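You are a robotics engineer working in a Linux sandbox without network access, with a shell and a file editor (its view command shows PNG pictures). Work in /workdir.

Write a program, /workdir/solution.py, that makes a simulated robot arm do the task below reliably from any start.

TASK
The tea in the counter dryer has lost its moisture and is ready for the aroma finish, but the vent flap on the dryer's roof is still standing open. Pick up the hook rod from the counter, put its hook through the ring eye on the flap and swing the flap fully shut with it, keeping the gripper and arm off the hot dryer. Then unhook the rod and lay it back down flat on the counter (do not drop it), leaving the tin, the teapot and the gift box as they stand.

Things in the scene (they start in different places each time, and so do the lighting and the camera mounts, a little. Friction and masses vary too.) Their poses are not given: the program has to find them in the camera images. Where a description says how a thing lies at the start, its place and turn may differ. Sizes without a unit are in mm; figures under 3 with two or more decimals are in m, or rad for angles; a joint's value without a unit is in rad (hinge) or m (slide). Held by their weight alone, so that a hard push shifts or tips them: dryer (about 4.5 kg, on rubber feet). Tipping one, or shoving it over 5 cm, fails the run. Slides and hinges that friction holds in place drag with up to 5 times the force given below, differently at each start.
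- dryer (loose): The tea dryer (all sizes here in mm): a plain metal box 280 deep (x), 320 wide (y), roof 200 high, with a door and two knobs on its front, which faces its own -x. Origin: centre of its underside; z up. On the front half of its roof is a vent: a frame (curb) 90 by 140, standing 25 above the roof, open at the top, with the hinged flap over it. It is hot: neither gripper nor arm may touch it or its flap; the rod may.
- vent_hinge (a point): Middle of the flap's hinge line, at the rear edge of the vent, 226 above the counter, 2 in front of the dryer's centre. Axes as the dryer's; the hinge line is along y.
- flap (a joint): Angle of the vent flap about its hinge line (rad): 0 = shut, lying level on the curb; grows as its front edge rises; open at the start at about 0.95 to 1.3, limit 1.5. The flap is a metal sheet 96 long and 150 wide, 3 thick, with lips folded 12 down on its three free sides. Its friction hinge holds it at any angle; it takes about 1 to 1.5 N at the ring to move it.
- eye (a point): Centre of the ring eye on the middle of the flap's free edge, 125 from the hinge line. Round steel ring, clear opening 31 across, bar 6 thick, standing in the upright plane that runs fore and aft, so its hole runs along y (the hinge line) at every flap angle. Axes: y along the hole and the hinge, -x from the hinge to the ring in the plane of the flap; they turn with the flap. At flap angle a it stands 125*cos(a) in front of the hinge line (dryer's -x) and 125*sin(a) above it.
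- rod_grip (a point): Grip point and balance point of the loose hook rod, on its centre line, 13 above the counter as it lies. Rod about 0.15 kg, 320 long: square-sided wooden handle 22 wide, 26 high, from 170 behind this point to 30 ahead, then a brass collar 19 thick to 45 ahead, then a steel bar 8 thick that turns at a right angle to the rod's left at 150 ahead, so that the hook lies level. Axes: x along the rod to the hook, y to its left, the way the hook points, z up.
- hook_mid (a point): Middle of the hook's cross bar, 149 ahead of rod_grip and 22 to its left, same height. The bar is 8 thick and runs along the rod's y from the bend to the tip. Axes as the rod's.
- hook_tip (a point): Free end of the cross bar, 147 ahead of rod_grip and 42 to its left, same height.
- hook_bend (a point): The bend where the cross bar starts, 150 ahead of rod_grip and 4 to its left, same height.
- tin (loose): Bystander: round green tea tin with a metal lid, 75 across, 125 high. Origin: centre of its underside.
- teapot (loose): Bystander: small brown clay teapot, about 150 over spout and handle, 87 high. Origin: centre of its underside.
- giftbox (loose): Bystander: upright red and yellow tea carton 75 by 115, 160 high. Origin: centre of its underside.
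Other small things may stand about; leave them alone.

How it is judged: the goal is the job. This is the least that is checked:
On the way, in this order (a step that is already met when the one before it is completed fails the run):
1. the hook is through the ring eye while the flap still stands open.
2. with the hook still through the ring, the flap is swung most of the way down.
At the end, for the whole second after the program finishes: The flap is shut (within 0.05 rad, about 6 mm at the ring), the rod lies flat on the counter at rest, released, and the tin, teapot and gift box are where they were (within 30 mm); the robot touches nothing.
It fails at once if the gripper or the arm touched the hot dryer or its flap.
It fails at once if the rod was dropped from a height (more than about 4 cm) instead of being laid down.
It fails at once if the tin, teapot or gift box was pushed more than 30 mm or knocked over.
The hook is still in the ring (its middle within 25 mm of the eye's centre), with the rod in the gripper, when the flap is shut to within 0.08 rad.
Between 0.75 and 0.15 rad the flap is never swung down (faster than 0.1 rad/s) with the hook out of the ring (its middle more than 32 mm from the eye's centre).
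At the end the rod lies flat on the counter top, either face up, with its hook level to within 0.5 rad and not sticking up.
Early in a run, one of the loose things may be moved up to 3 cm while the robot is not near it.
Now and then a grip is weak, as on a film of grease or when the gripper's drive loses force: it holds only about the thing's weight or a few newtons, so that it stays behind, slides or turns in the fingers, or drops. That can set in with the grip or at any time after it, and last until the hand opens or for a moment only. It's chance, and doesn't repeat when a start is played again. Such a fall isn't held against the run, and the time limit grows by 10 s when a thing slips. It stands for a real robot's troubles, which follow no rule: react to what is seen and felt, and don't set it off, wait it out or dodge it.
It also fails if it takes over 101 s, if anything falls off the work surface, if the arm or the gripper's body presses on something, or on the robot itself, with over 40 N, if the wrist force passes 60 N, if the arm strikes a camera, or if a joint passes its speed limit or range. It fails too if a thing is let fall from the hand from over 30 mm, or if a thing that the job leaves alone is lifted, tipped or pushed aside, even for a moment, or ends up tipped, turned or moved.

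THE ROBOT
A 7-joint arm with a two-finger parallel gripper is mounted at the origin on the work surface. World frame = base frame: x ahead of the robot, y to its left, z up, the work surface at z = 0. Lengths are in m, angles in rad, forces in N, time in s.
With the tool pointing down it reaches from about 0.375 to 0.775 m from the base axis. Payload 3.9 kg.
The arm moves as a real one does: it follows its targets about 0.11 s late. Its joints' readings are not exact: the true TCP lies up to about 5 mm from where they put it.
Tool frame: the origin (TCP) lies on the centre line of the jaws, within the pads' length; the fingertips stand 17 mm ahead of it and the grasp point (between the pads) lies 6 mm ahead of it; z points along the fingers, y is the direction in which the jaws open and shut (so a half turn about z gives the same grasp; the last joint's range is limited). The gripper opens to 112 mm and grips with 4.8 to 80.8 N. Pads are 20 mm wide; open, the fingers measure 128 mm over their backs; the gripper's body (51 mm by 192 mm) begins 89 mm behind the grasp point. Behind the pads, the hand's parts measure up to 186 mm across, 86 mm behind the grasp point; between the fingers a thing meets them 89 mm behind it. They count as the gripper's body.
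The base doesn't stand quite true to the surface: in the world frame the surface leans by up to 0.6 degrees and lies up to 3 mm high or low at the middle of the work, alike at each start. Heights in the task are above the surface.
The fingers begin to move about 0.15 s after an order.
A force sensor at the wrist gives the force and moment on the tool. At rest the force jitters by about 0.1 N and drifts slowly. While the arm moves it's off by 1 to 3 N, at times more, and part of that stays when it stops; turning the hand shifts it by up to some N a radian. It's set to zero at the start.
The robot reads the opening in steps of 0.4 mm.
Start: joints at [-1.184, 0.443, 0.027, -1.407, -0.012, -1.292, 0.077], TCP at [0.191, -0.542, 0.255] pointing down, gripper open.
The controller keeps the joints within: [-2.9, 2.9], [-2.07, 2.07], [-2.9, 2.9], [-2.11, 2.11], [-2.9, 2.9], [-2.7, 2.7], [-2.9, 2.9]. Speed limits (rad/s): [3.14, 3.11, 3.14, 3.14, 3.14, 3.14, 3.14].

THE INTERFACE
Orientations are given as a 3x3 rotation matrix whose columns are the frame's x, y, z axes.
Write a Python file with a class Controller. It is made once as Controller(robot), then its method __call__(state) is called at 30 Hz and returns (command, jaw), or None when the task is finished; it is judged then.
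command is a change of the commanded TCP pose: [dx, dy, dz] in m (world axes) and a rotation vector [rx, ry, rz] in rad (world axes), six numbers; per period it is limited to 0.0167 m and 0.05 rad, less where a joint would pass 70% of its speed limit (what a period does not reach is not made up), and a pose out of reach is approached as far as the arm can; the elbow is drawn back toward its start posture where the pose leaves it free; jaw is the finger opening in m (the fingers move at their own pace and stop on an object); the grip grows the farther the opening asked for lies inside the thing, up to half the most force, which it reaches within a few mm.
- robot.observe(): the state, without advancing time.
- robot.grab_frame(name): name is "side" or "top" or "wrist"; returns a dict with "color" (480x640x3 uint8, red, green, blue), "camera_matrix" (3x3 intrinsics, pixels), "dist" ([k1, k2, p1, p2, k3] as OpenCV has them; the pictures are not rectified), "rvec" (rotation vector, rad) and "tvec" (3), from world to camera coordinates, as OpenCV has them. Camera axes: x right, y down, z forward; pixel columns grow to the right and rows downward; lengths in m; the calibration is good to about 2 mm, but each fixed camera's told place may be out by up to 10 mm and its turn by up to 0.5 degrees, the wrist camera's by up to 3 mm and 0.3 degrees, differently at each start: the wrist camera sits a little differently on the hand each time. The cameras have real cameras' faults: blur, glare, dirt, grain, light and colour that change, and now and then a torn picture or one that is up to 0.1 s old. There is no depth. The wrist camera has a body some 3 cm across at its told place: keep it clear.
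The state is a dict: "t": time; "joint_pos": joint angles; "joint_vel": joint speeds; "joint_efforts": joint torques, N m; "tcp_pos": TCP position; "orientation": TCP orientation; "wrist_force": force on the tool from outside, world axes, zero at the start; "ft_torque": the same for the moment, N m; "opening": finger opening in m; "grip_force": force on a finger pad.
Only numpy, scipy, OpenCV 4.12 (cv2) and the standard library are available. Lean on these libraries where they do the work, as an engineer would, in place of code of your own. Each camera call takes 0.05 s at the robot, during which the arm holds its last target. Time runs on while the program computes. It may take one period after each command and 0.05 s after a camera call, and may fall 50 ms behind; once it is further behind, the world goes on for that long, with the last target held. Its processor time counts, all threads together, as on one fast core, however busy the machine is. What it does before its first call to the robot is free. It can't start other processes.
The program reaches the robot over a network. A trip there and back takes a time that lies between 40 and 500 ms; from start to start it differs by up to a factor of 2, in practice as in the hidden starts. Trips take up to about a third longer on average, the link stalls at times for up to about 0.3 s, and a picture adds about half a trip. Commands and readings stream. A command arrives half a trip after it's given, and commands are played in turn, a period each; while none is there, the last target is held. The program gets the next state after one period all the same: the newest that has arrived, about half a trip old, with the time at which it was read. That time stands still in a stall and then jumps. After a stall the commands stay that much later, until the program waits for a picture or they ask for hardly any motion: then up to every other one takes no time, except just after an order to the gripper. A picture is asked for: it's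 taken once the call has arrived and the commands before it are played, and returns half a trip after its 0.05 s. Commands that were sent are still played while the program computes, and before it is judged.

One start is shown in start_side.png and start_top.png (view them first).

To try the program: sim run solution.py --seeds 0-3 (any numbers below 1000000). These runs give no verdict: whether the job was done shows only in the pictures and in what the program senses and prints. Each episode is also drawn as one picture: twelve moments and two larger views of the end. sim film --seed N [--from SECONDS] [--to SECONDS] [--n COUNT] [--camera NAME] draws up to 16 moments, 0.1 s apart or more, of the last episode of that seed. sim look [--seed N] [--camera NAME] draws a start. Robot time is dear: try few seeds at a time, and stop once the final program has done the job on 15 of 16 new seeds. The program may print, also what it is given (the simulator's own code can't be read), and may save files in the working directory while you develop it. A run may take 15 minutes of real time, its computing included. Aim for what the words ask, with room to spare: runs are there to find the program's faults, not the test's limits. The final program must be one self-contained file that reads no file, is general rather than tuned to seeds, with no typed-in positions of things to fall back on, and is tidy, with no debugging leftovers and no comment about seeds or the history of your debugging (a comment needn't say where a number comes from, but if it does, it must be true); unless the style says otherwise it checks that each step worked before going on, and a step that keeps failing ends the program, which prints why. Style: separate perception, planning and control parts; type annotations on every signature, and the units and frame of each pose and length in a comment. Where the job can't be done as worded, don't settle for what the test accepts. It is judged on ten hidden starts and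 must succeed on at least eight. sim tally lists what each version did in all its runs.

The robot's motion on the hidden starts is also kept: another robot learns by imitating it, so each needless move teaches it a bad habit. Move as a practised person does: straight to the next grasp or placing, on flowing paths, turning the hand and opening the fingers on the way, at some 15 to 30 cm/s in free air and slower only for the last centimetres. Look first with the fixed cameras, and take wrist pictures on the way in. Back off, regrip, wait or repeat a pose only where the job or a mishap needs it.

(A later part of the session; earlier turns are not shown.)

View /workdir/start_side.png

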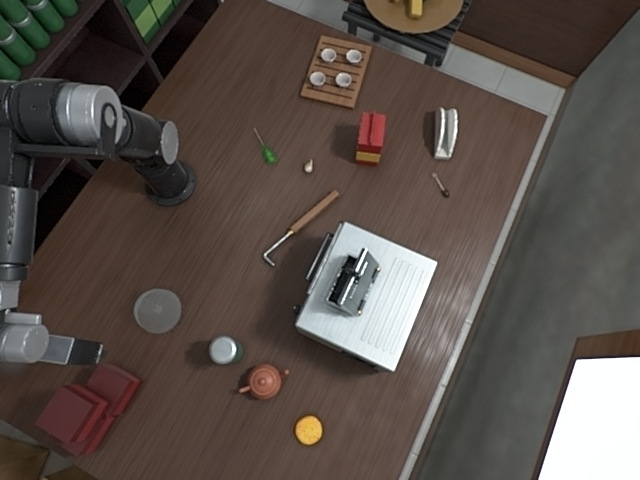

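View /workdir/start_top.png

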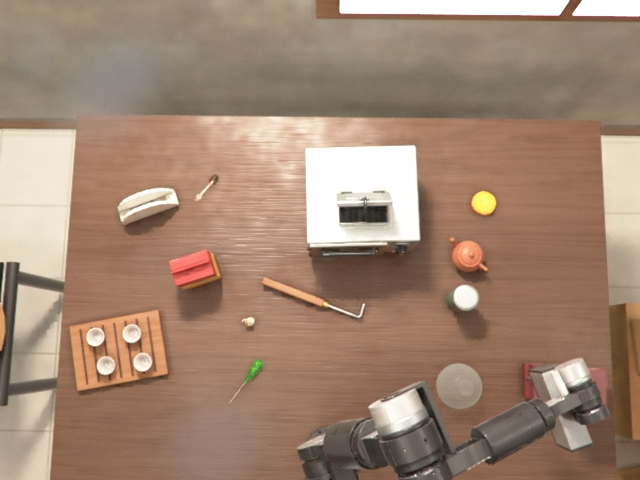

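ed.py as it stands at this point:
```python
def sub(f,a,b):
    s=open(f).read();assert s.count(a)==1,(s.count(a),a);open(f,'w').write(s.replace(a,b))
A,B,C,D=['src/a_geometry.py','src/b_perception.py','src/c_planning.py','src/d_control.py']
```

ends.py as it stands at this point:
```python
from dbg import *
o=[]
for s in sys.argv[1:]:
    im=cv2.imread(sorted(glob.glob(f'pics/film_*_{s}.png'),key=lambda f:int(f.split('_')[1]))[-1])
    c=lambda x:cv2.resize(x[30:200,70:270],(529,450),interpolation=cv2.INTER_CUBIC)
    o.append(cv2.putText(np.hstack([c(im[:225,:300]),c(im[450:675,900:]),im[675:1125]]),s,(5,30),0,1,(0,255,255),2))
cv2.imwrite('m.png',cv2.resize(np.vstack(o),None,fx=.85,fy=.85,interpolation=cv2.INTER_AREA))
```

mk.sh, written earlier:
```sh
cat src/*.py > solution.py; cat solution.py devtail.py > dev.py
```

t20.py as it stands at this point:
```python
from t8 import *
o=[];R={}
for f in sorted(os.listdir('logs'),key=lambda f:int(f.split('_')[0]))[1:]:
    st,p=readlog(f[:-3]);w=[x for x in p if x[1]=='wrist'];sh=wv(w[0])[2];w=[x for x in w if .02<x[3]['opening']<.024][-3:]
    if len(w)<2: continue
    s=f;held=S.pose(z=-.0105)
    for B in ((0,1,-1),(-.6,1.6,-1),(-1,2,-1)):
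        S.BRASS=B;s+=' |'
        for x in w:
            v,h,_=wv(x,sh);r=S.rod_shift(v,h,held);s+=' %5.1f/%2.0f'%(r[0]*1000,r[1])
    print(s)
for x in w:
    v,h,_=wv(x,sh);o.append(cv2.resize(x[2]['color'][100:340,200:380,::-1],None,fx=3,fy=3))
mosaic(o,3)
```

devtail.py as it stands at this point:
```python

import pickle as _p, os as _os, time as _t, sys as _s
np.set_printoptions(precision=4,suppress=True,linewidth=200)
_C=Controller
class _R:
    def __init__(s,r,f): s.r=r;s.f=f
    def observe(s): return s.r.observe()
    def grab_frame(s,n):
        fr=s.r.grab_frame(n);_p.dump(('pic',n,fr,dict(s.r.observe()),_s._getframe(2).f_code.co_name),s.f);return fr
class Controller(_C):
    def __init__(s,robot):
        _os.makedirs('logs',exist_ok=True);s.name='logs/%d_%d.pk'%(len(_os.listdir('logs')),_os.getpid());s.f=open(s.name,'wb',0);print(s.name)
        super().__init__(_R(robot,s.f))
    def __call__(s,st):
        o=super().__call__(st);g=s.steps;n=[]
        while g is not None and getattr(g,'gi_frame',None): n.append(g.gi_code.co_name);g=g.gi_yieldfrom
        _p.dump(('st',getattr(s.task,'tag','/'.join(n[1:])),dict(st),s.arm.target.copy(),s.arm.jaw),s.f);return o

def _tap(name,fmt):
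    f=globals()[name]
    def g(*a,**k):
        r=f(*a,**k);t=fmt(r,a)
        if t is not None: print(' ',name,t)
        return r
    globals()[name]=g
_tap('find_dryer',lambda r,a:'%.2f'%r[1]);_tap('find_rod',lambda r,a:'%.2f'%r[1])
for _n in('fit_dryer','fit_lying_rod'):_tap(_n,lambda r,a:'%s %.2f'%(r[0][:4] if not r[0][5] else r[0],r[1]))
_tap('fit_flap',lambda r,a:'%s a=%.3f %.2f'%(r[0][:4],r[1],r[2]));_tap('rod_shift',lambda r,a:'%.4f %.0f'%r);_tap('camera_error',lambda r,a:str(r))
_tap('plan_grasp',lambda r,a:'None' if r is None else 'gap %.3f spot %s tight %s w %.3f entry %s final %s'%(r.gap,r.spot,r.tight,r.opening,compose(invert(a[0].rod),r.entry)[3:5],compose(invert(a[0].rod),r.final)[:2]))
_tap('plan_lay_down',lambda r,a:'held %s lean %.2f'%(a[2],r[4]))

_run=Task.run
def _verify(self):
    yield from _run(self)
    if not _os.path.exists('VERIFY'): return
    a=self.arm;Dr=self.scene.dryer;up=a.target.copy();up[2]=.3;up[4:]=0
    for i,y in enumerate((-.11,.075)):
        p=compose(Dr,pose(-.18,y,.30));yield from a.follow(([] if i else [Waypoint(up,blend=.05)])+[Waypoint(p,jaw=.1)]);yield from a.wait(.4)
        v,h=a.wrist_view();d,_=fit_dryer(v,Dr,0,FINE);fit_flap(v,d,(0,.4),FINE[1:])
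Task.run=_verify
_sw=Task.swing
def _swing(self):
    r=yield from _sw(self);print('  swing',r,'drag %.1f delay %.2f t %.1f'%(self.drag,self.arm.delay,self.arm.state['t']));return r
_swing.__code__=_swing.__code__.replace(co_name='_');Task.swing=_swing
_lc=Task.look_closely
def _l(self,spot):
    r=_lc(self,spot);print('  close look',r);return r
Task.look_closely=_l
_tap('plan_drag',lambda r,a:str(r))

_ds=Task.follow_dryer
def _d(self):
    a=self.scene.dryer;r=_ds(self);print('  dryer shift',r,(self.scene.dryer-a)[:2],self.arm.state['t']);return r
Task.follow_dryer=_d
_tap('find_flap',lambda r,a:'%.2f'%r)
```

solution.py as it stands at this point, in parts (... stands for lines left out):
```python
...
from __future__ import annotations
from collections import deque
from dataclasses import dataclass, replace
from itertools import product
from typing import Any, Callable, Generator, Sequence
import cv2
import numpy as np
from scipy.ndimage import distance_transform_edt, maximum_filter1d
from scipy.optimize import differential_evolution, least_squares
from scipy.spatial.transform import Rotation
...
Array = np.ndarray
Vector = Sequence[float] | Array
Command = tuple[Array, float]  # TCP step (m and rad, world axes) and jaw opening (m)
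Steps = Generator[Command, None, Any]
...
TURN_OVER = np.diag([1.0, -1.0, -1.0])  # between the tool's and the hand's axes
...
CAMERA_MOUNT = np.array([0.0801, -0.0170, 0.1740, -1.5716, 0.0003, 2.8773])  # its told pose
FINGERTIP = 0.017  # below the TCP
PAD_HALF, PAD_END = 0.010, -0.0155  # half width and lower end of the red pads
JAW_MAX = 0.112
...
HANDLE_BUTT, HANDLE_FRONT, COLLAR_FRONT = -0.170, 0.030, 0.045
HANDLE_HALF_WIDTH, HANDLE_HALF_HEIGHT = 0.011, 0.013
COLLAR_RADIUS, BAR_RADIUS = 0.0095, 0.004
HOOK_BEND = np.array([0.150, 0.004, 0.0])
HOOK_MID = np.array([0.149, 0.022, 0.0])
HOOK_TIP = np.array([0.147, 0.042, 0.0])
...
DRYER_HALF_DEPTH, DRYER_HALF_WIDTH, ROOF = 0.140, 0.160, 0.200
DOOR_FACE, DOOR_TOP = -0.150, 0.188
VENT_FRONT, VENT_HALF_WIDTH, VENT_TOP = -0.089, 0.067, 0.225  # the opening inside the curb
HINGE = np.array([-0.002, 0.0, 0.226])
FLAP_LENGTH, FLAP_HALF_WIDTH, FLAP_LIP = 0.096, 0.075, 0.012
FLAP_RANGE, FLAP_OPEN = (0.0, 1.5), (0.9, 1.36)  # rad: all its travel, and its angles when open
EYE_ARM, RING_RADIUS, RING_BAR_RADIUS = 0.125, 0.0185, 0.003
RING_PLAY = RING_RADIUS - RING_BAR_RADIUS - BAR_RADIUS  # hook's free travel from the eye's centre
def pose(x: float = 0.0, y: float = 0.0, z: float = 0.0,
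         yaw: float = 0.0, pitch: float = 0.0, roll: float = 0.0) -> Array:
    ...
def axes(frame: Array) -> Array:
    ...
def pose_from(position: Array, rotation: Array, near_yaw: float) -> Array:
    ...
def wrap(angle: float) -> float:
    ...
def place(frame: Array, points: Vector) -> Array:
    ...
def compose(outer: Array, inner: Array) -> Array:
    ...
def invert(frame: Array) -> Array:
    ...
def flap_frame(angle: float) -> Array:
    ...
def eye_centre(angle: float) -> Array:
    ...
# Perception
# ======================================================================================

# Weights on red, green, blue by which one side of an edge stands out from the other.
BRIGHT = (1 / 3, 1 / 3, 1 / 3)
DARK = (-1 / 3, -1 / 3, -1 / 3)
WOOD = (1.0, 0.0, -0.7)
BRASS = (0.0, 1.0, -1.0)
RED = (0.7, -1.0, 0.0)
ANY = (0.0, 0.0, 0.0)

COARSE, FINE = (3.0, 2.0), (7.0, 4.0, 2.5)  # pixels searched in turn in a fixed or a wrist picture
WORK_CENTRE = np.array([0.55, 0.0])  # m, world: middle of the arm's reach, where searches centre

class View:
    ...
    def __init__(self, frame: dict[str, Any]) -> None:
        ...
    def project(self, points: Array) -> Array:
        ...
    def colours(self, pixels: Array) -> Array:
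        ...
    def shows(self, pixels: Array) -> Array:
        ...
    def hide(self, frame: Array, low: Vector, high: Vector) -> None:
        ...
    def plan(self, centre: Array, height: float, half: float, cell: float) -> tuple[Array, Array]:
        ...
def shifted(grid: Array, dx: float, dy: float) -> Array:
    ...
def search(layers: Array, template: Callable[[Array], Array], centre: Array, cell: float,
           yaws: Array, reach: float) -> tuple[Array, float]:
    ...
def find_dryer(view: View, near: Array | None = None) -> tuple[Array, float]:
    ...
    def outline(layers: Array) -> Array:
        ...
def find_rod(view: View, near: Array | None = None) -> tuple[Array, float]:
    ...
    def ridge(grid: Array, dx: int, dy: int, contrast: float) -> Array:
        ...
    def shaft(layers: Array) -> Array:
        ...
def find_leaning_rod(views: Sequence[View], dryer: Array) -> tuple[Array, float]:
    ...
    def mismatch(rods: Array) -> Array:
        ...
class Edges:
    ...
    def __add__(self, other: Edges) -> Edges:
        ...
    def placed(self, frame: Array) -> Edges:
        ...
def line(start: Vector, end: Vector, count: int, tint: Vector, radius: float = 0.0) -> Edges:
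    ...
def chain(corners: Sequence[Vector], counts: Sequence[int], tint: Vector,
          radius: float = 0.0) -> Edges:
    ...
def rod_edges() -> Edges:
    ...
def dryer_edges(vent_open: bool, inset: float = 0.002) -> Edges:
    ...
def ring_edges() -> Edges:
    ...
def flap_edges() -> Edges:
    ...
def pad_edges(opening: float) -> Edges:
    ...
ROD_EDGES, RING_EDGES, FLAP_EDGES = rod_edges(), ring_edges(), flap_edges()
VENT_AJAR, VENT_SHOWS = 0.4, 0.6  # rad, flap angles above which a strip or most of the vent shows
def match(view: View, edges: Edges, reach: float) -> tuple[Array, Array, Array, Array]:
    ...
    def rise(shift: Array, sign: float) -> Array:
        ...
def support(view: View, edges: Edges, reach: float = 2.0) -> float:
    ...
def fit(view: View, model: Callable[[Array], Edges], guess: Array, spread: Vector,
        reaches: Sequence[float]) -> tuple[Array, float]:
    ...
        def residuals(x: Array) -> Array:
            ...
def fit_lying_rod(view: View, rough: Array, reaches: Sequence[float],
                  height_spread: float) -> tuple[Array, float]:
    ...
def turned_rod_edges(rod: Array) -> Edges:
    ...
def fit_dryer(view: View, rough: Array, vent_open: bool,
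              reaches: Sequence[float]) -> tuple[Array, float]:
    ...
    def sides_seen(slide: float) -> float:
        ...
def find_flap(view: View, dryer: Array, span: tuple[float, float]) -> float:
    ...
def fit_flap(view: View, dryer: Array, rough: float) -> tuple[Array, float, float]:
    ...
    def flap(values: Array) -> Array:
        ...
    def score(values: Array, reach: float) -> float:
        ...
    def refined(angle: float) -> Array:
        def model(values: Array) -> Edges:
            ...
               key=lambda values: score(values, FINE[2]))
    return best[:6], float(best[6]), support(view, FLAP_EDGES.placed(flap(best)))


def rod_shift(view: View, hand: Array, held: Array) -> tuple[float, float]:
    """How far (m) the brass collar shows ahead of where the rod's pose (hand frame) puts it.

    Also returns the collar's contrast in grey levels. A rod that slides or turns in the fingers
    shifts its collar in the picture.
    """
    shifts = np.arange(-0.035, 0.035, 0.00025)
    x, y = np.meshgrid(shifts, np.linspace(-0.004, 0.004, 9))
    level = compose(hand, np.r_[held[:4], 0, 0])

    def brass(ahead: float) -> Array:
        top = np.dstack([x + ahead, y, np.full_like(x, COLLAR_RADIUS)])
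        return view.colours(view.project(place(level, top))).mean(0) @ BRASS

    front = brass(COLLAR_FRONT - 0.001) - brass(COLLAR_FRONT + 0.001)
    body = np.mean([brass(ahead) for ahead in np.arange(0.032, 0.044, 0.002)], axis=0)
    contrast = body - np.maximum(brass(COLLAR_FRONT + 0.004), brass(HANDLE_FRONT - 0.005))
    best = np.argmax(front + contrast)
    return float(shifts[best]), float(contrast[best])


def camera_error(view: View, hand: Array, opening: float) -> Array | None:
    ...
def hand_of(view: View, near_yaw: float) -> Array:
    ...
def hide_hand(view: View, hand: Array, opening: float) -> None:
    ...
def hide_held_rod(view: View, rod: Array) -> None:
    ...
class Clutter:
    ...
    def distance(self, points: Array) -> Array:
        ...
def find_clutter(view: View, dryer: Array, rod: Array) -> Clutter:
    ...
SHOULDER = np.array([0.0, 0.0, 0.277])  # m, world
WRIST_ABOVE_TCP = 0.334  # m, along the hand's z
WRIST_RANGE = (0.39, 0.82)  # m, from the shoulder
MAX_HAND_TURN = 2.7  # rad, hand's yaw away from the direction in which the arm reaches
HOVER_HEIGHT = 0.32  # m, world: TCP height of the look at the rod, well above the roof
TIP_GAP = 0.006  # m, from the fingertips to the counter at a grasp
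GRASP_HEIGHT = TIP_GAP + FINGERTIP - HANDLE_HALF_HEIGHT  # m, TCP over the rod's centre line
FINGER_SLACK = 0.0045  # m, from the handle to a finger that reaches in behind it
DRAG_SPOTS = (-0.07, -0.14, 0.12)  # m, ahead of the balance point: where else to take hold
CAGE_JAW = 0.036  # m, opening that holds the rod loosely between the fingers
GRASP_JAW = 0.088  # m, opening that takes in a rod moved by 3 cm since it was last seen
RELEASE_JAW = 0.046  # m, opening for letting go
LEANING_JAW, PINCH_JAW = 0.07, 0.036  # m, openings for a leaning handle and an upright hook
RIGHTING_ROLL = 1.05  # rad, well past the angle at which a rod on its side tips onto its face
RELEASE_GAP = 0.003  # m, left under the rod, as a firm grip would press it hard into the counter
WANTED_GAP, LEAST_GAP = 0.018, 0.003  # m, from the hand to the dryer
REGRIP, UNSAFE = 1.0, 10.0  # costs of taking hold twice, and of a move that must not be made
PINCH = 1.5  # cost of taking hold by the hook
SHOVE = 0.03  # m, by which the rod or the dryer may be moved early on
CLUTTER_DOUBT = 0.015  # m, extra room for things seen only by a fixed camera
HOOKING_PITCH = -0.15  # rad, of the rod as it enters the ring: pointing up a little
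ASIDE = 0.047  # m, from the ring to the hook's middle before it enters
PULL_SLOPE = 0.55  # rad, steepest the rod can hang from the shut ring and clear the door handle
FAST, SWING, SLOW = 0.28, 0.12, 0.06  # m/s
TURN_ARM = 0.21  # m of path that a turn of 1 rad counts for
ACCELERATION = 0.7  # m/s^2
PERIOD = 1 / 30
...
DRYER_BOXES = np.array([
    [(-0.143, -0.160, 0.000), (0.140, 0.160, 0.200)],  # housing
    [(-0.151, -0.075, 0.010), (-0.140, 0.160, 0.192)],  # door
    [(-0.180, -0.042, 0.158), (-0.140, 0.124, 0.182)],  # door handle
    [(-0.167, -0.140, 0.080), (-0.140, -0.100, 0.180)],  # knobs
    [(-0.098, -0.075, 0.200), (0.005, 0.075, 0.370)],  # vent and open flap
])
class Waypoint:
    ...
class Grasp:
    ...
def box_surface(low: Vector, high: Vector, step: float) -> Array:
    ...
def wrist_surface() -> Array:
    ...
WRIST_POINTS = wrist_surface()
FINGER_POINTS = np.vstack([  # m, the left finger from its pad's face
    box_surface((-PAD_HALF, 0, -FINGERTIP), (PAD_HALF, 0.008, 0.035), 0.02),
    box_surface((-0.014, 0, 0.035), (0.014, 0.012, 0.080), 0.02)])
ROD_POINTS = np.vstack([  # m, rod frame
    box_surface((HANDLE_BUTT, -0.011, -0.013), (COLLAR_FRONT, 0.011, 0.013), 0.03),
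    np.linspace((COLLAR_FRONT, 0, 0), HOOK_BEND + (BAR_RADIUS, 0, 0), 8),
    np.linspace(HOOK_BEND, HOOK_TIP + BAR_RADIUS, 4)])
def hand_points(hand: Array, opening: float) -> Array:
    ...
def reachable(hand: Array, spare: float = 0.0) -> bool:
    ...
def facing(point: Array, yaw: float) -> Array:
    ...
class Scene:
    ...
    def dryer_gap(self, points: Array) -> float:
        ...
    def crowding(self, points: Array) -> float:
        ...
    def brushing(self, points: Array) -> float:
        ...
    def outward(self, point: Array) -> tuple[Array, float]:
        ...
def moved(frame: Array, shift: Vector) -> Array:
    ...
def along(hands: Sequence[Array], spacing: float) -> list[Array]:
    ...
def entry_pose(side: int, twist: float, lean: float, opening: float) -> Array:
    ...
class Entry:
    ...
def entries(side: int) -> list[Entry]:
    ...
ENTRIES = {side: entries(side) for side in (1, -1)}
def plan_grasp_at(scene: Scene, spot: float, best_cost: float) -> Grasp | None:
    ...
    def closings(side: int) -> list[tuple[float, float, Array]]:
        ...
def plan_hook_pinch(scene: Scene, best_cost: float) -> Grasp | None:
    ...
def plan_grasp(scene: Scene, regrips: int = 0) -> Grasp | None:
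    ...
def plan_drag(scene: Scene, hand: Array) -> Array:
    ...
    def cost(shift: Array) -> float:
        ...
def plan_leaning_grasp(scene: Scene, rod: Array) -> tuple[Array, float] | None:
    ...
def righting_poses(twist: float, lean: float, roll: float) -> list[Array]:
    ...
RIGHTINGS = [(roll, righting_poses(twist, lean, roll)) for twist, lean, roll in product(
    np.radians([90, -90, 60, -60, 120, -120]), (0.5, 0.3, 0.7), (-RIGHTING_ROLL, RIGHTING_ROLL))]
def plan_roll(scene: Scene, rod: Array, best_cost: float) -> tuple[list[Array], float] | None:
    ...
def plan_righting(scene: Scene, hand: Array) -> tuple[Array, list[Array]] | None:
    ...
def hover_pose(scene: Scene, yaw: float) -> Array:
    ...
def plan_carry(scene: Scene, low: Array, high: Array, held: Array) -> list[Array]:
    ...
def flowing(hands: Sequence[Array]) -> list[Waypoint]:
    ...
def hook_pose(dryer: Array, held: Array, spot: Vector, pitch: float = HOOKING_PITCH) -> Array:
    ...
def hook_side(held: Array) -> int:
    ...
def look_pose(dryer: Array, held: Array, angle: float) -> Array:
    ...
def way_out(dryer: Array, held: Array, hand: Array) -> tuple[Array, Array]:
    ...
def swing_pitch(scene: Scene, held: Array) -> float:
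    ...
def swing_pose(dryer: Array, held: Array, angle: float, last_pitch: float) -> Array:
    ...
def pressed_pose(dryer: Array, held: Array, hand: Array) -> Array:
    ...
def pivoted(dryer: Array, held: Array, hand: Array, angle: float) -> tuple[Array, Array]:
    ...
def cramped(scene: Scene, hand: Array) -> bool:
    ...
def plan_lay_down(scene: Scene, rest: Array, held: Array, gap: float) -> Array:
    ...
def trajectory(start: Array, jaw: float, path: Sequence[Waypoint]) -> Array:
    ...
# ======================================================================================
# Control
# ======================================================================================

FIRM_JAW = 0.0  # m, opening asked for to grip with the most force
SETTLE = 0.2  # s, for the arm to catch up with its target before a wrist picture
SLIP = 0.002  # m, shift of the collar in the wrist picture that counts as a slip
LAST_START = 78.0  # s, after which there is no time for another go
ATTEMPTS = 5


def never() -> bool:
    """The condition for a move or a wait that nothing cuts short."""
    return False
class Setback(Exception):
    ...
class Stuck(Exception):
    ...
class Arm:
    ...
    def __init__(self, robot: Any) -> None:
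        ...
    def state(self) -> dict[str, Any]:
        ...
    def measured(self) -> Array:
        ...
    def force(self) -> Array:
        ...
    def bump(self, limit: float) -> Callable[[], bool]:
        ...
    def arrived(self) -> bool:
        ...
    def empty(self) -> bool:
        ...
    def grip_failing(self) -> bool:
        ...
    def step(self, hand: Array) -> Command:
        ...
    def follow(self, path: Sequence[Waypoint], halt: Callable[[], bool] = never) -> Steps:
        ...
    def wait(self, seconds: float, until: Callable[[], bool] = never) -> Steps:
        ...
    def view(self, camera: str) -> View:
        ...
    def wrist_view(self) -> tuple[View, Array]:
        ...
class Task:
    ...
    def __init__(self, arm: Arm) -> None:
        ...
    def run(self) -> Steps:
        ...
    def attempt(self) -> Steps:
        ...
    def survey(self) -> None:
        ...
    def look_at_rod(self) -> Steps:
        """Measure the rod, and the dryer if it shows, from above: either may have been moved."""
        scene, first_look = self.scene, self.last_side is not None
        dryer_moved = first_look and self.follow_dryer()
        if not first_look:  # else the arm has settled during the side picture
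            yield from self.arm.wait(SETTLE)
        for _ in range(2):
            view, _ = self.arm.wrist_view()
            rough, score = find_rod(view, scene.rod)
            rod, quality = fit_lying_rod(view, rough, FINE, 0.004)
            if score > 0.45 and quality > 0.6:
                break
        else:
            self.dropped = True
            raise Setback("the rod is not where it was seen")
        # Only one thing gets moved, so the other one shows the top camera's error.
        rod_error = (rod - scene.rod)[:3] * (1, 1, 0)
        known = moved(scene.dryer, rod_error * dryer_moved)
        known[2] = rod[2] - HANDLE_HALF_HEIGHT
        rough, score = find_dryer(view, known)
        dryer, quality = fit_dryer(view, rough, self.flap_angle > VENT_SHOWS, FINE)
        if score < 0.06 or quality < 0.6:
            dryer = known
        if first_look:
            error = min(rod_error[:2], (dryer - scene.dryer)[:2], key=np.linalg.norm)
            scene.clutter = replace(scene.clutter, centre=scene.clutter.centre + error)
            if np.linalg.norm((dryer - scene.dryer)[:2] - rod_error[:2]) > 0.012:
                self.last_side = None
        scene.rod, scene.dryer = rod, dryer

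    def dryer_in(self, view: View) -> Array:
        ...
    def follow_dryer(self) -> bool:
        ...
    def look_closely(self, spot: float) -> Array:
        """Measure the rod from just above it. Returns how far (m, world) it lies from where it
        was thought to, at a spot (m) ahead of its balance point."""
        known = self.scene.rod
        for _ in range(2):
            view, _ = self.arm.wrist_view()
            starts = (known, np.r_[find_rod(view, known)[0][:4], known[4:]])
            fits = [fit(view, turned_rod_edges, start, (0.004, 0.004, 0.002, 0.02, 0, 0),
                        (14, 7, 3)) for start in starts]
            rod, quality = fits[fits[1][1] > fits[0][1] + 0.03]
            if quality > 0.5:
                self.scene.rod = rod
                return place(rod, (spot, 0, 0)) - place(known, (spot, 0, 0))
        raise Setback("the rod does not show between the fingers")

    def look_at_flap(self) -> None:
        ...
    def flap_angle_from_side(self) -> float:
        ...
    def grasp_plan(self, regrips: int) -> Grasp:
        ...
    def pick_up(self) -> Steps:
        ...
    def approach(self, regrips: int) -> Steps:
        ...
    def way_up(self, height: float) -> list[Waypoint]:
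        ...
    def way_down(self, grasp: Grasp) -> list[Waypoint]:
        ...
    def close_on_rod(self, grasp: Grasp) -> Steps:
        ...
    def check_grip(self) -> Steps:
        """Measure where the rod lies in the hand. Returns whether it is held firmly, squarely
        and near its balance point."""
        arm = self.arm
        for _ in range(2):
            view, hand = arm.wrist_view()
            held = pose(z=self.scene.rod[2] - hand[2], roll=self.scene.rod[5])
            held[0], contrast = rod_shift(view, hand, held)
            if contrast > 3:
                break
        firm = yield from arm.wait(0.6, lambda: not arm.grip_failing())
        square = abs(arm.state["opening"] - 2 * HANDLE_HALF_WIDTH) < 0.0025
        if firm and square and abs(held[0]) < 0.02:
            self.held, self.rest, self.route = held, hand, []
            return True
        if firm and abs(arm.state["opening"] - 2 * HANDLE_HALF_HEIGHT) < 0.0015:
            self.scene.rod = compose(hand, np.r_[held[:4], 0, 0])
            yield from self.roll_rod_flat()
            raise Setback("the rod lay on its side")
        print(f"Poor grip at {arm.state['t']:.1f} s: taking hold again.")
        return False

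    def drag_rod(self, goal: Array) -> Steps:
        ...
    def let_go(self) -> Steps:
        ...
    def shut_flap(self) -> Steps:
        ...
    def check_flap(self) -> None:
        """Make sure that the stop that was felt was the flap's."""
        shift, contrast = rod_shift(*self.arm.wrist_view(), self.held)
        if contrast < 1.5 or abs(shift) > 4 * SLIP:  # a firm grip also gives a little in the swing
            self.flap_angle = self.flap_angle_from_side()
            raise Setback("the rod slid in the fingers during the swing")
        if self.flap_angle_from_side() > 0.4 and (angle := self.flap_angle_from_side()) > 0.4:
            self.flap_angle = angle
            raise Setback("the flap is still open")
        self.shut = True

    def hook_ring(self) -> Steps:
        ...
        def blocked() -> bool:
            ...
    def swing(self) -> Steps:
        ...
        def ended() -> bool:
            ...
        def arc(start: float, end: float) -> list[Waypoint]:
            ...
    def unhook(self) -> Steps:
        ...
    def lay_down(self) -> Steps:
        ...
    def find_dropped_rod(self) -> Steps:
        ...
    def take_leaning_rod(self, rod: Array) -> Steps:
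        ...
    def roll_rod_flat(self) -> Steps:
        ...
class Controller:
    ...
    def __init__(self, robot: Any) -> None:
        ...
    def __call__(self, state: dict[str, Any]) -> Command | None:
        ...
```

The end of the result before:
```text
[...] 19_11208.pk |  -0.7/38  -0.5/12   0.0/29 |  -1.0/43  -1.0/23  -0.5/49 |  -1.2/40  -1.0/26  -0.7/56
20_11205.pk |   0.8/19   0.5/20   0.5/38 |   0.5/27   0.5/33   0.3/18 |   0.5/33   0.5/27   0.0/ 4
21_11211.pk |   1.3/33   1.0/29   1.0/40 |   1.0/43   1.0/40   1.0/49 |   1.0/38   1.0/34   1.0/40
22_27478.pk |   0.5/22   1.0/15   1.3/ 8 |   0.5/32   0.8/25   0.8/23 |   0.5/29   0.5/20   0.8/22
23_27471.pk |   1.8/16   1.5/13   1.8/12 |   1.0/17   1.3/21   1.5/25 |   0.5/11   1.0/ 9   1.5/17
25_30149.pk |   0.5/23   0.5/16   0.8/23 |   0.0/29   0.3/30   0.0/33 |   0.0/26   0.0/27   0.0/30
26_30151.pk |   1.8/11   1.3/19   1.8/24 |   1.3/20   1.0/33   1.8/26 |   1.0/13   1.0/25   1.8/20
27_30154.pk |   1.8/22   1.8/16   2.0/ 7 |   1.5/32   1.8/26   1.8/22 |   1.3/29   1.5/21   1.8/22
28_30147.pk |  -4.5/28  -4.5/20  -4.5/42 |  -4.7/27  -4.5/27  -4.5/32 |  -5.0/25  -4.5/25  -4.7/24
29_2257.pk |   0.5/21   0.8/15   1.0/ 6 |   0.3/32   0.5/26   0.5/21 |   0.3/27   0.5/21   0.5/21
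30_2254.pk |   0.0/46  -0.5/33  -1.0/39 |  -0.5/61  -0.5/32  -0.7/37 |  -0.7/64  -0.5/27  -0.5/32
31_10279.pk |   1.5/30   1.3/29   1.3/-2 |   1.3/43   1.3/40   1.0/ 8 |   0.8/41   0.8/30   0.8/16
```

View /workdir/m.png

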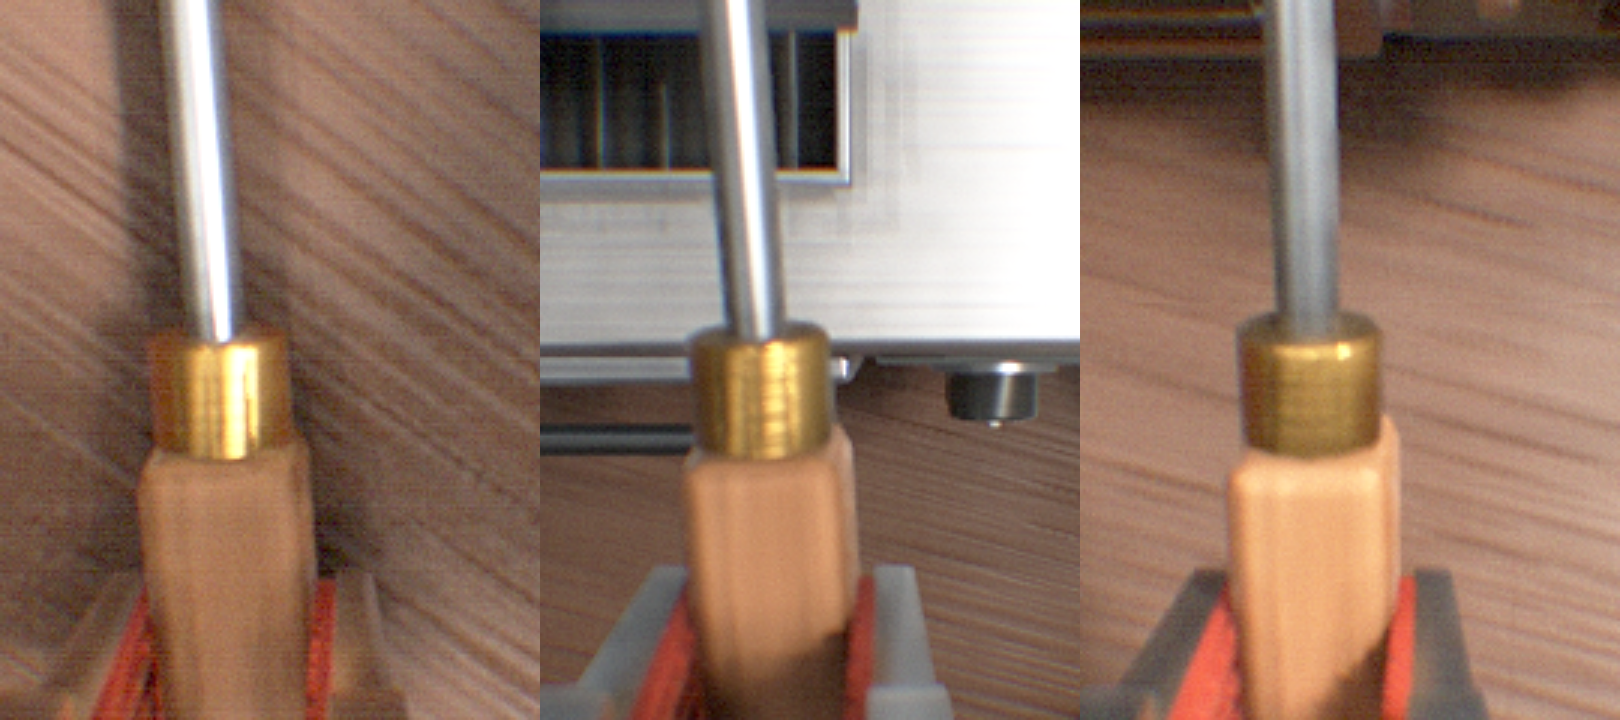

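```bash
cd /workdir && python3 - <<'E'
from ed import *
sub(B,"BRASS = (0.0, 1.0, -1.0)","BRASS = (-0.6, 1.6, -1.0)")
sub(B,"        return view.colours(view.project(place(level, top))).mean(0) @ BRASS\n","        colours = view.colours(view.project(place(level, top))).mean(0)\n        return colours @ BRASS / (colours.mean(1) + 10)\n")
sub(B,"Also returns the collar's contrast in grey levels. A rod that slides or turns in the fingers\n    shifts its collar in the picture.","Also returns the collar's contrast in colour, as a share of its brightness. A rod that slides\n    in the fingers shifts its collar in the picture.")
s=open('t20.py').read()
s=s.replace("for B in ((0,1,-1),(-.6,1.6,-1),(-1,2,-1)):","for B in (0,-.056):").replace("S.BRASS=B;","held[0]=B;").replace("%2.0f'%(r[0]*1000,r[1])","%.2f'%(r[0]*1000,r[1])")
open('t20.py','w').write(s[:s.index('for x in w:\n    v,h,_=wv(x,sh);o.append')])
E
python3 t20.py
```

```text
1_13798.pk |  -1.7/0.22  -1.7/0.22  -1.7/0.21 | -30.8/-0.04 -30.5/-0.04 -30.8/-0.05
2_13795.pk | -19.0/0.19 -18.7/0.21 |  34.8/0.16 -30.2/-0.05
3_13797.pk | -12.5/0.22 -12.0/0.23 | -31.2/-0.10  -8.0/0.05
4_17889.pk |  -8.2/0.23  -8.2/0.26 | -27.2/-0.11 -27.2/-0.04
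5_17888.pk |  -0.5/0.27  -0.2/0.25 | -28.5/-0.17 -27.2/-0.03
6_17892.pk |  -0.2/0.20  -0.5/0.22 | -30.5/-0.11 -19.2/0.03
8_24558.pk |  -0.2/0.28   0.0/0.25 | -28.7/-0.22 -27.5/-0.02
9_24557.pk |   0.0/0.22  -0.2/0.19 | -31.2/-0.02 -31.8/-0.03
10_24555.pk |  -0.7/0.30  -0.7/0.26 | -11.7/0.02 -27.2/-0.08
11_29973.pk |  -0.5/0.16  -0.2/0.18 | -24.2/-0.03 -33.5/-0.00
13_29979.pk |   1.5/0.23   1.8/0.22   1.5/0.24 |  -8.7/0.01  -8.2/0.02 -28.7/-0.03
14_29972.pk |   0.8/0.25   0.5/0.25 | -32.2/-0.15 -32.8/-0.04
15_5768.pk |  -0.2/0.18   1.8/0.13   1.8/0.17 | -33.8/0.00 -24.2/-0.02 -33.5/-0.00
16_5769.pk |  -0.5/0.26  -0.7/0.28  -0.7/0.25 | -31.5/-0.09 -31.5/-0.10 -31.5/-0.07
17_5771.pk |   0.8/0.26   1.3/0.25   1.3/0.25 | -32.8/-0.03  -8.5/0.01 -32.8/-0.03
18_11206.pk |   0.5/0.28   0.8/0.25   0.8/0.17 | -28.7/-0.21 -27.5/-0.03 -26.5/-0.07
19_11208.pk |  -1.0/0.26  -0.7/0.19  -0.5/0.25 | -29.2/-0.08 -10.7/0.03 -29.2/-0.06
20_11205.pk |   0.8/0.13   0.5/0.27   0.5/0.19 | -28.2/-0.09 -27.5/-0.05 -26.5/-0.09
21_11211.pk |   1.3/0.31   1.0/0.33   1.0/0.33 |   9.0/0.00 -26.0/-0.05  -2.5/0.00
22_27478.pk |   0.5/0.24   0.8/0.24   0.5/0.23 |  -3.2/0.02 -35.0/-0.01 -34.5/0.00
23_27471.pk |   0.5/0.18   1.3/0.20   1.5/0.21 | -28.7/-0.02 -27.2/-0.03 -32.8/-0.01
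25_30149.pk |   0.0/0.23   0.0/0.24   0.0/0.23 | -27.7/-0.01 -34.8/0.01 -34.2/0.01
26_30151.pk |   1.5/0.12   1.0/0.25   2.0/0.17 | -31.2/-0.02 -31.5/0.02 -31.2/-0.02
27_30154.pk |   1.5/0.24   1.8/0.24   1.8/0.22 |  -5.2/0.01 -35.0/-0.00 -34.5/0.00
28_30147.pk |  -4.5/0.15  -4.5/0.22  -4.5/0.17 | -22.2/-0.06 -35.0/0.01 -34.5/-0.00
29_2257.pk |   0.5/0.24   0.5/0.24   0.5/0.21 |  -3.2/0.01 -35.0/-0.00 -34.5/0.00
30_2254.pk |  -0.2/0.30  -0.2/0.27  -0.5/0.26 |  -9.0/0.02 -15.2/0.02 -15.2/0.02
31_10279.pk |   1.5/0.21   1.3/0.25   1.0/0.14 | -29.2/-0.14 -28.2/-0.03  -7.0/0.04
```

```bash
cd /workdir && python3 - <<'E'
from ed import *
T='src/e_task.py'
sub(D,"LAST_START =","COLLAR_SHOWS = 0.07  # least contrast at which the collar counts as seen\nLAST_START =")
sub(T,"if contrast > 3:","if contrast > COLLAR_SHOWS:")
sub(T,'''        shift, contrast = rod_shift(*self.arm.wrist_view(), self.held)
        if contrast < 1.5 or abs(shift) > 4 * SLIP:  # a firm grip also gives a little in the swing
''','''        for _ in range(2):
            shift, contrast = rod_shift(*self.arm.wrist_view(), self.held)
            if contrast > COLLAR_SHOWS and abs(shift) < 4 * SLIP:  # a firm grip also gives a little
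                break
        else:
''')
s=open('devtail.py').read().replace("%.4f %.0f'%r","%.4f %.2f'%r");open('devtail.py','w').write(s)
E
sh mk.sh; awk 'length>100' solution.py; cat > batch.sh <<'E'
for s in $@; do sim run solution.py --seeds $s --film > f$s.txt & done; wait; for s in $@; do grep -vE '^1 run|printed|drawn' f$s.txt; done; python3 ends.py $@; sim tally | tail -1
E
sh batch.sh 400 401 402 403
```

View /workdir/m.png

```text
seed 400: ran (25.92 s, 0.69 s of it while the program computed)
  peaks (forces smoothed over 0.04 s; joint_speed as a share of its limit): {'wrist_N': 3.53, 'joint_speed': 0.71}
    Done: the flap is shut and the rod lies on the counter.
seed 401: ran (32.22 s, 0.97 s of it while the program computed)
  peaks (forces smoothed over 0.04 s; joint_speed as a share of its limit): {'wrist_N': 7.17, 'joint_speed': 0.27}
    Done: the flap is shut and the rod lies on the counter.
seed 402: ran (30.68 s, 1.1 s of it while the program computed)
  peaks (forces smoothed over 0.04 s; joint_speed as a share of its limit): {'wrist_N': 8.34, 'joint_speed': 0.61}
    Poor grip at 10.4 s: taking hold again.
    Done: the flap is shut and the rod lies on the counter.
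seed 403: ran (37.55 s, 1.57 s of it while the program computed)
  peaks (forces smoothed over 0.04 s; joint_speed as a share of its limit): {'wrist_N': 3.95, 'joint_speed': 0.52}
    Done: the flap is shut and the rod lies on the counter.
version 27, solution.py as it stands: 4 runs, on seeds 400-403; peak wrist force 8 N, highest fall 3 mm, largest shift of a thing to be left alone 0 mm
```

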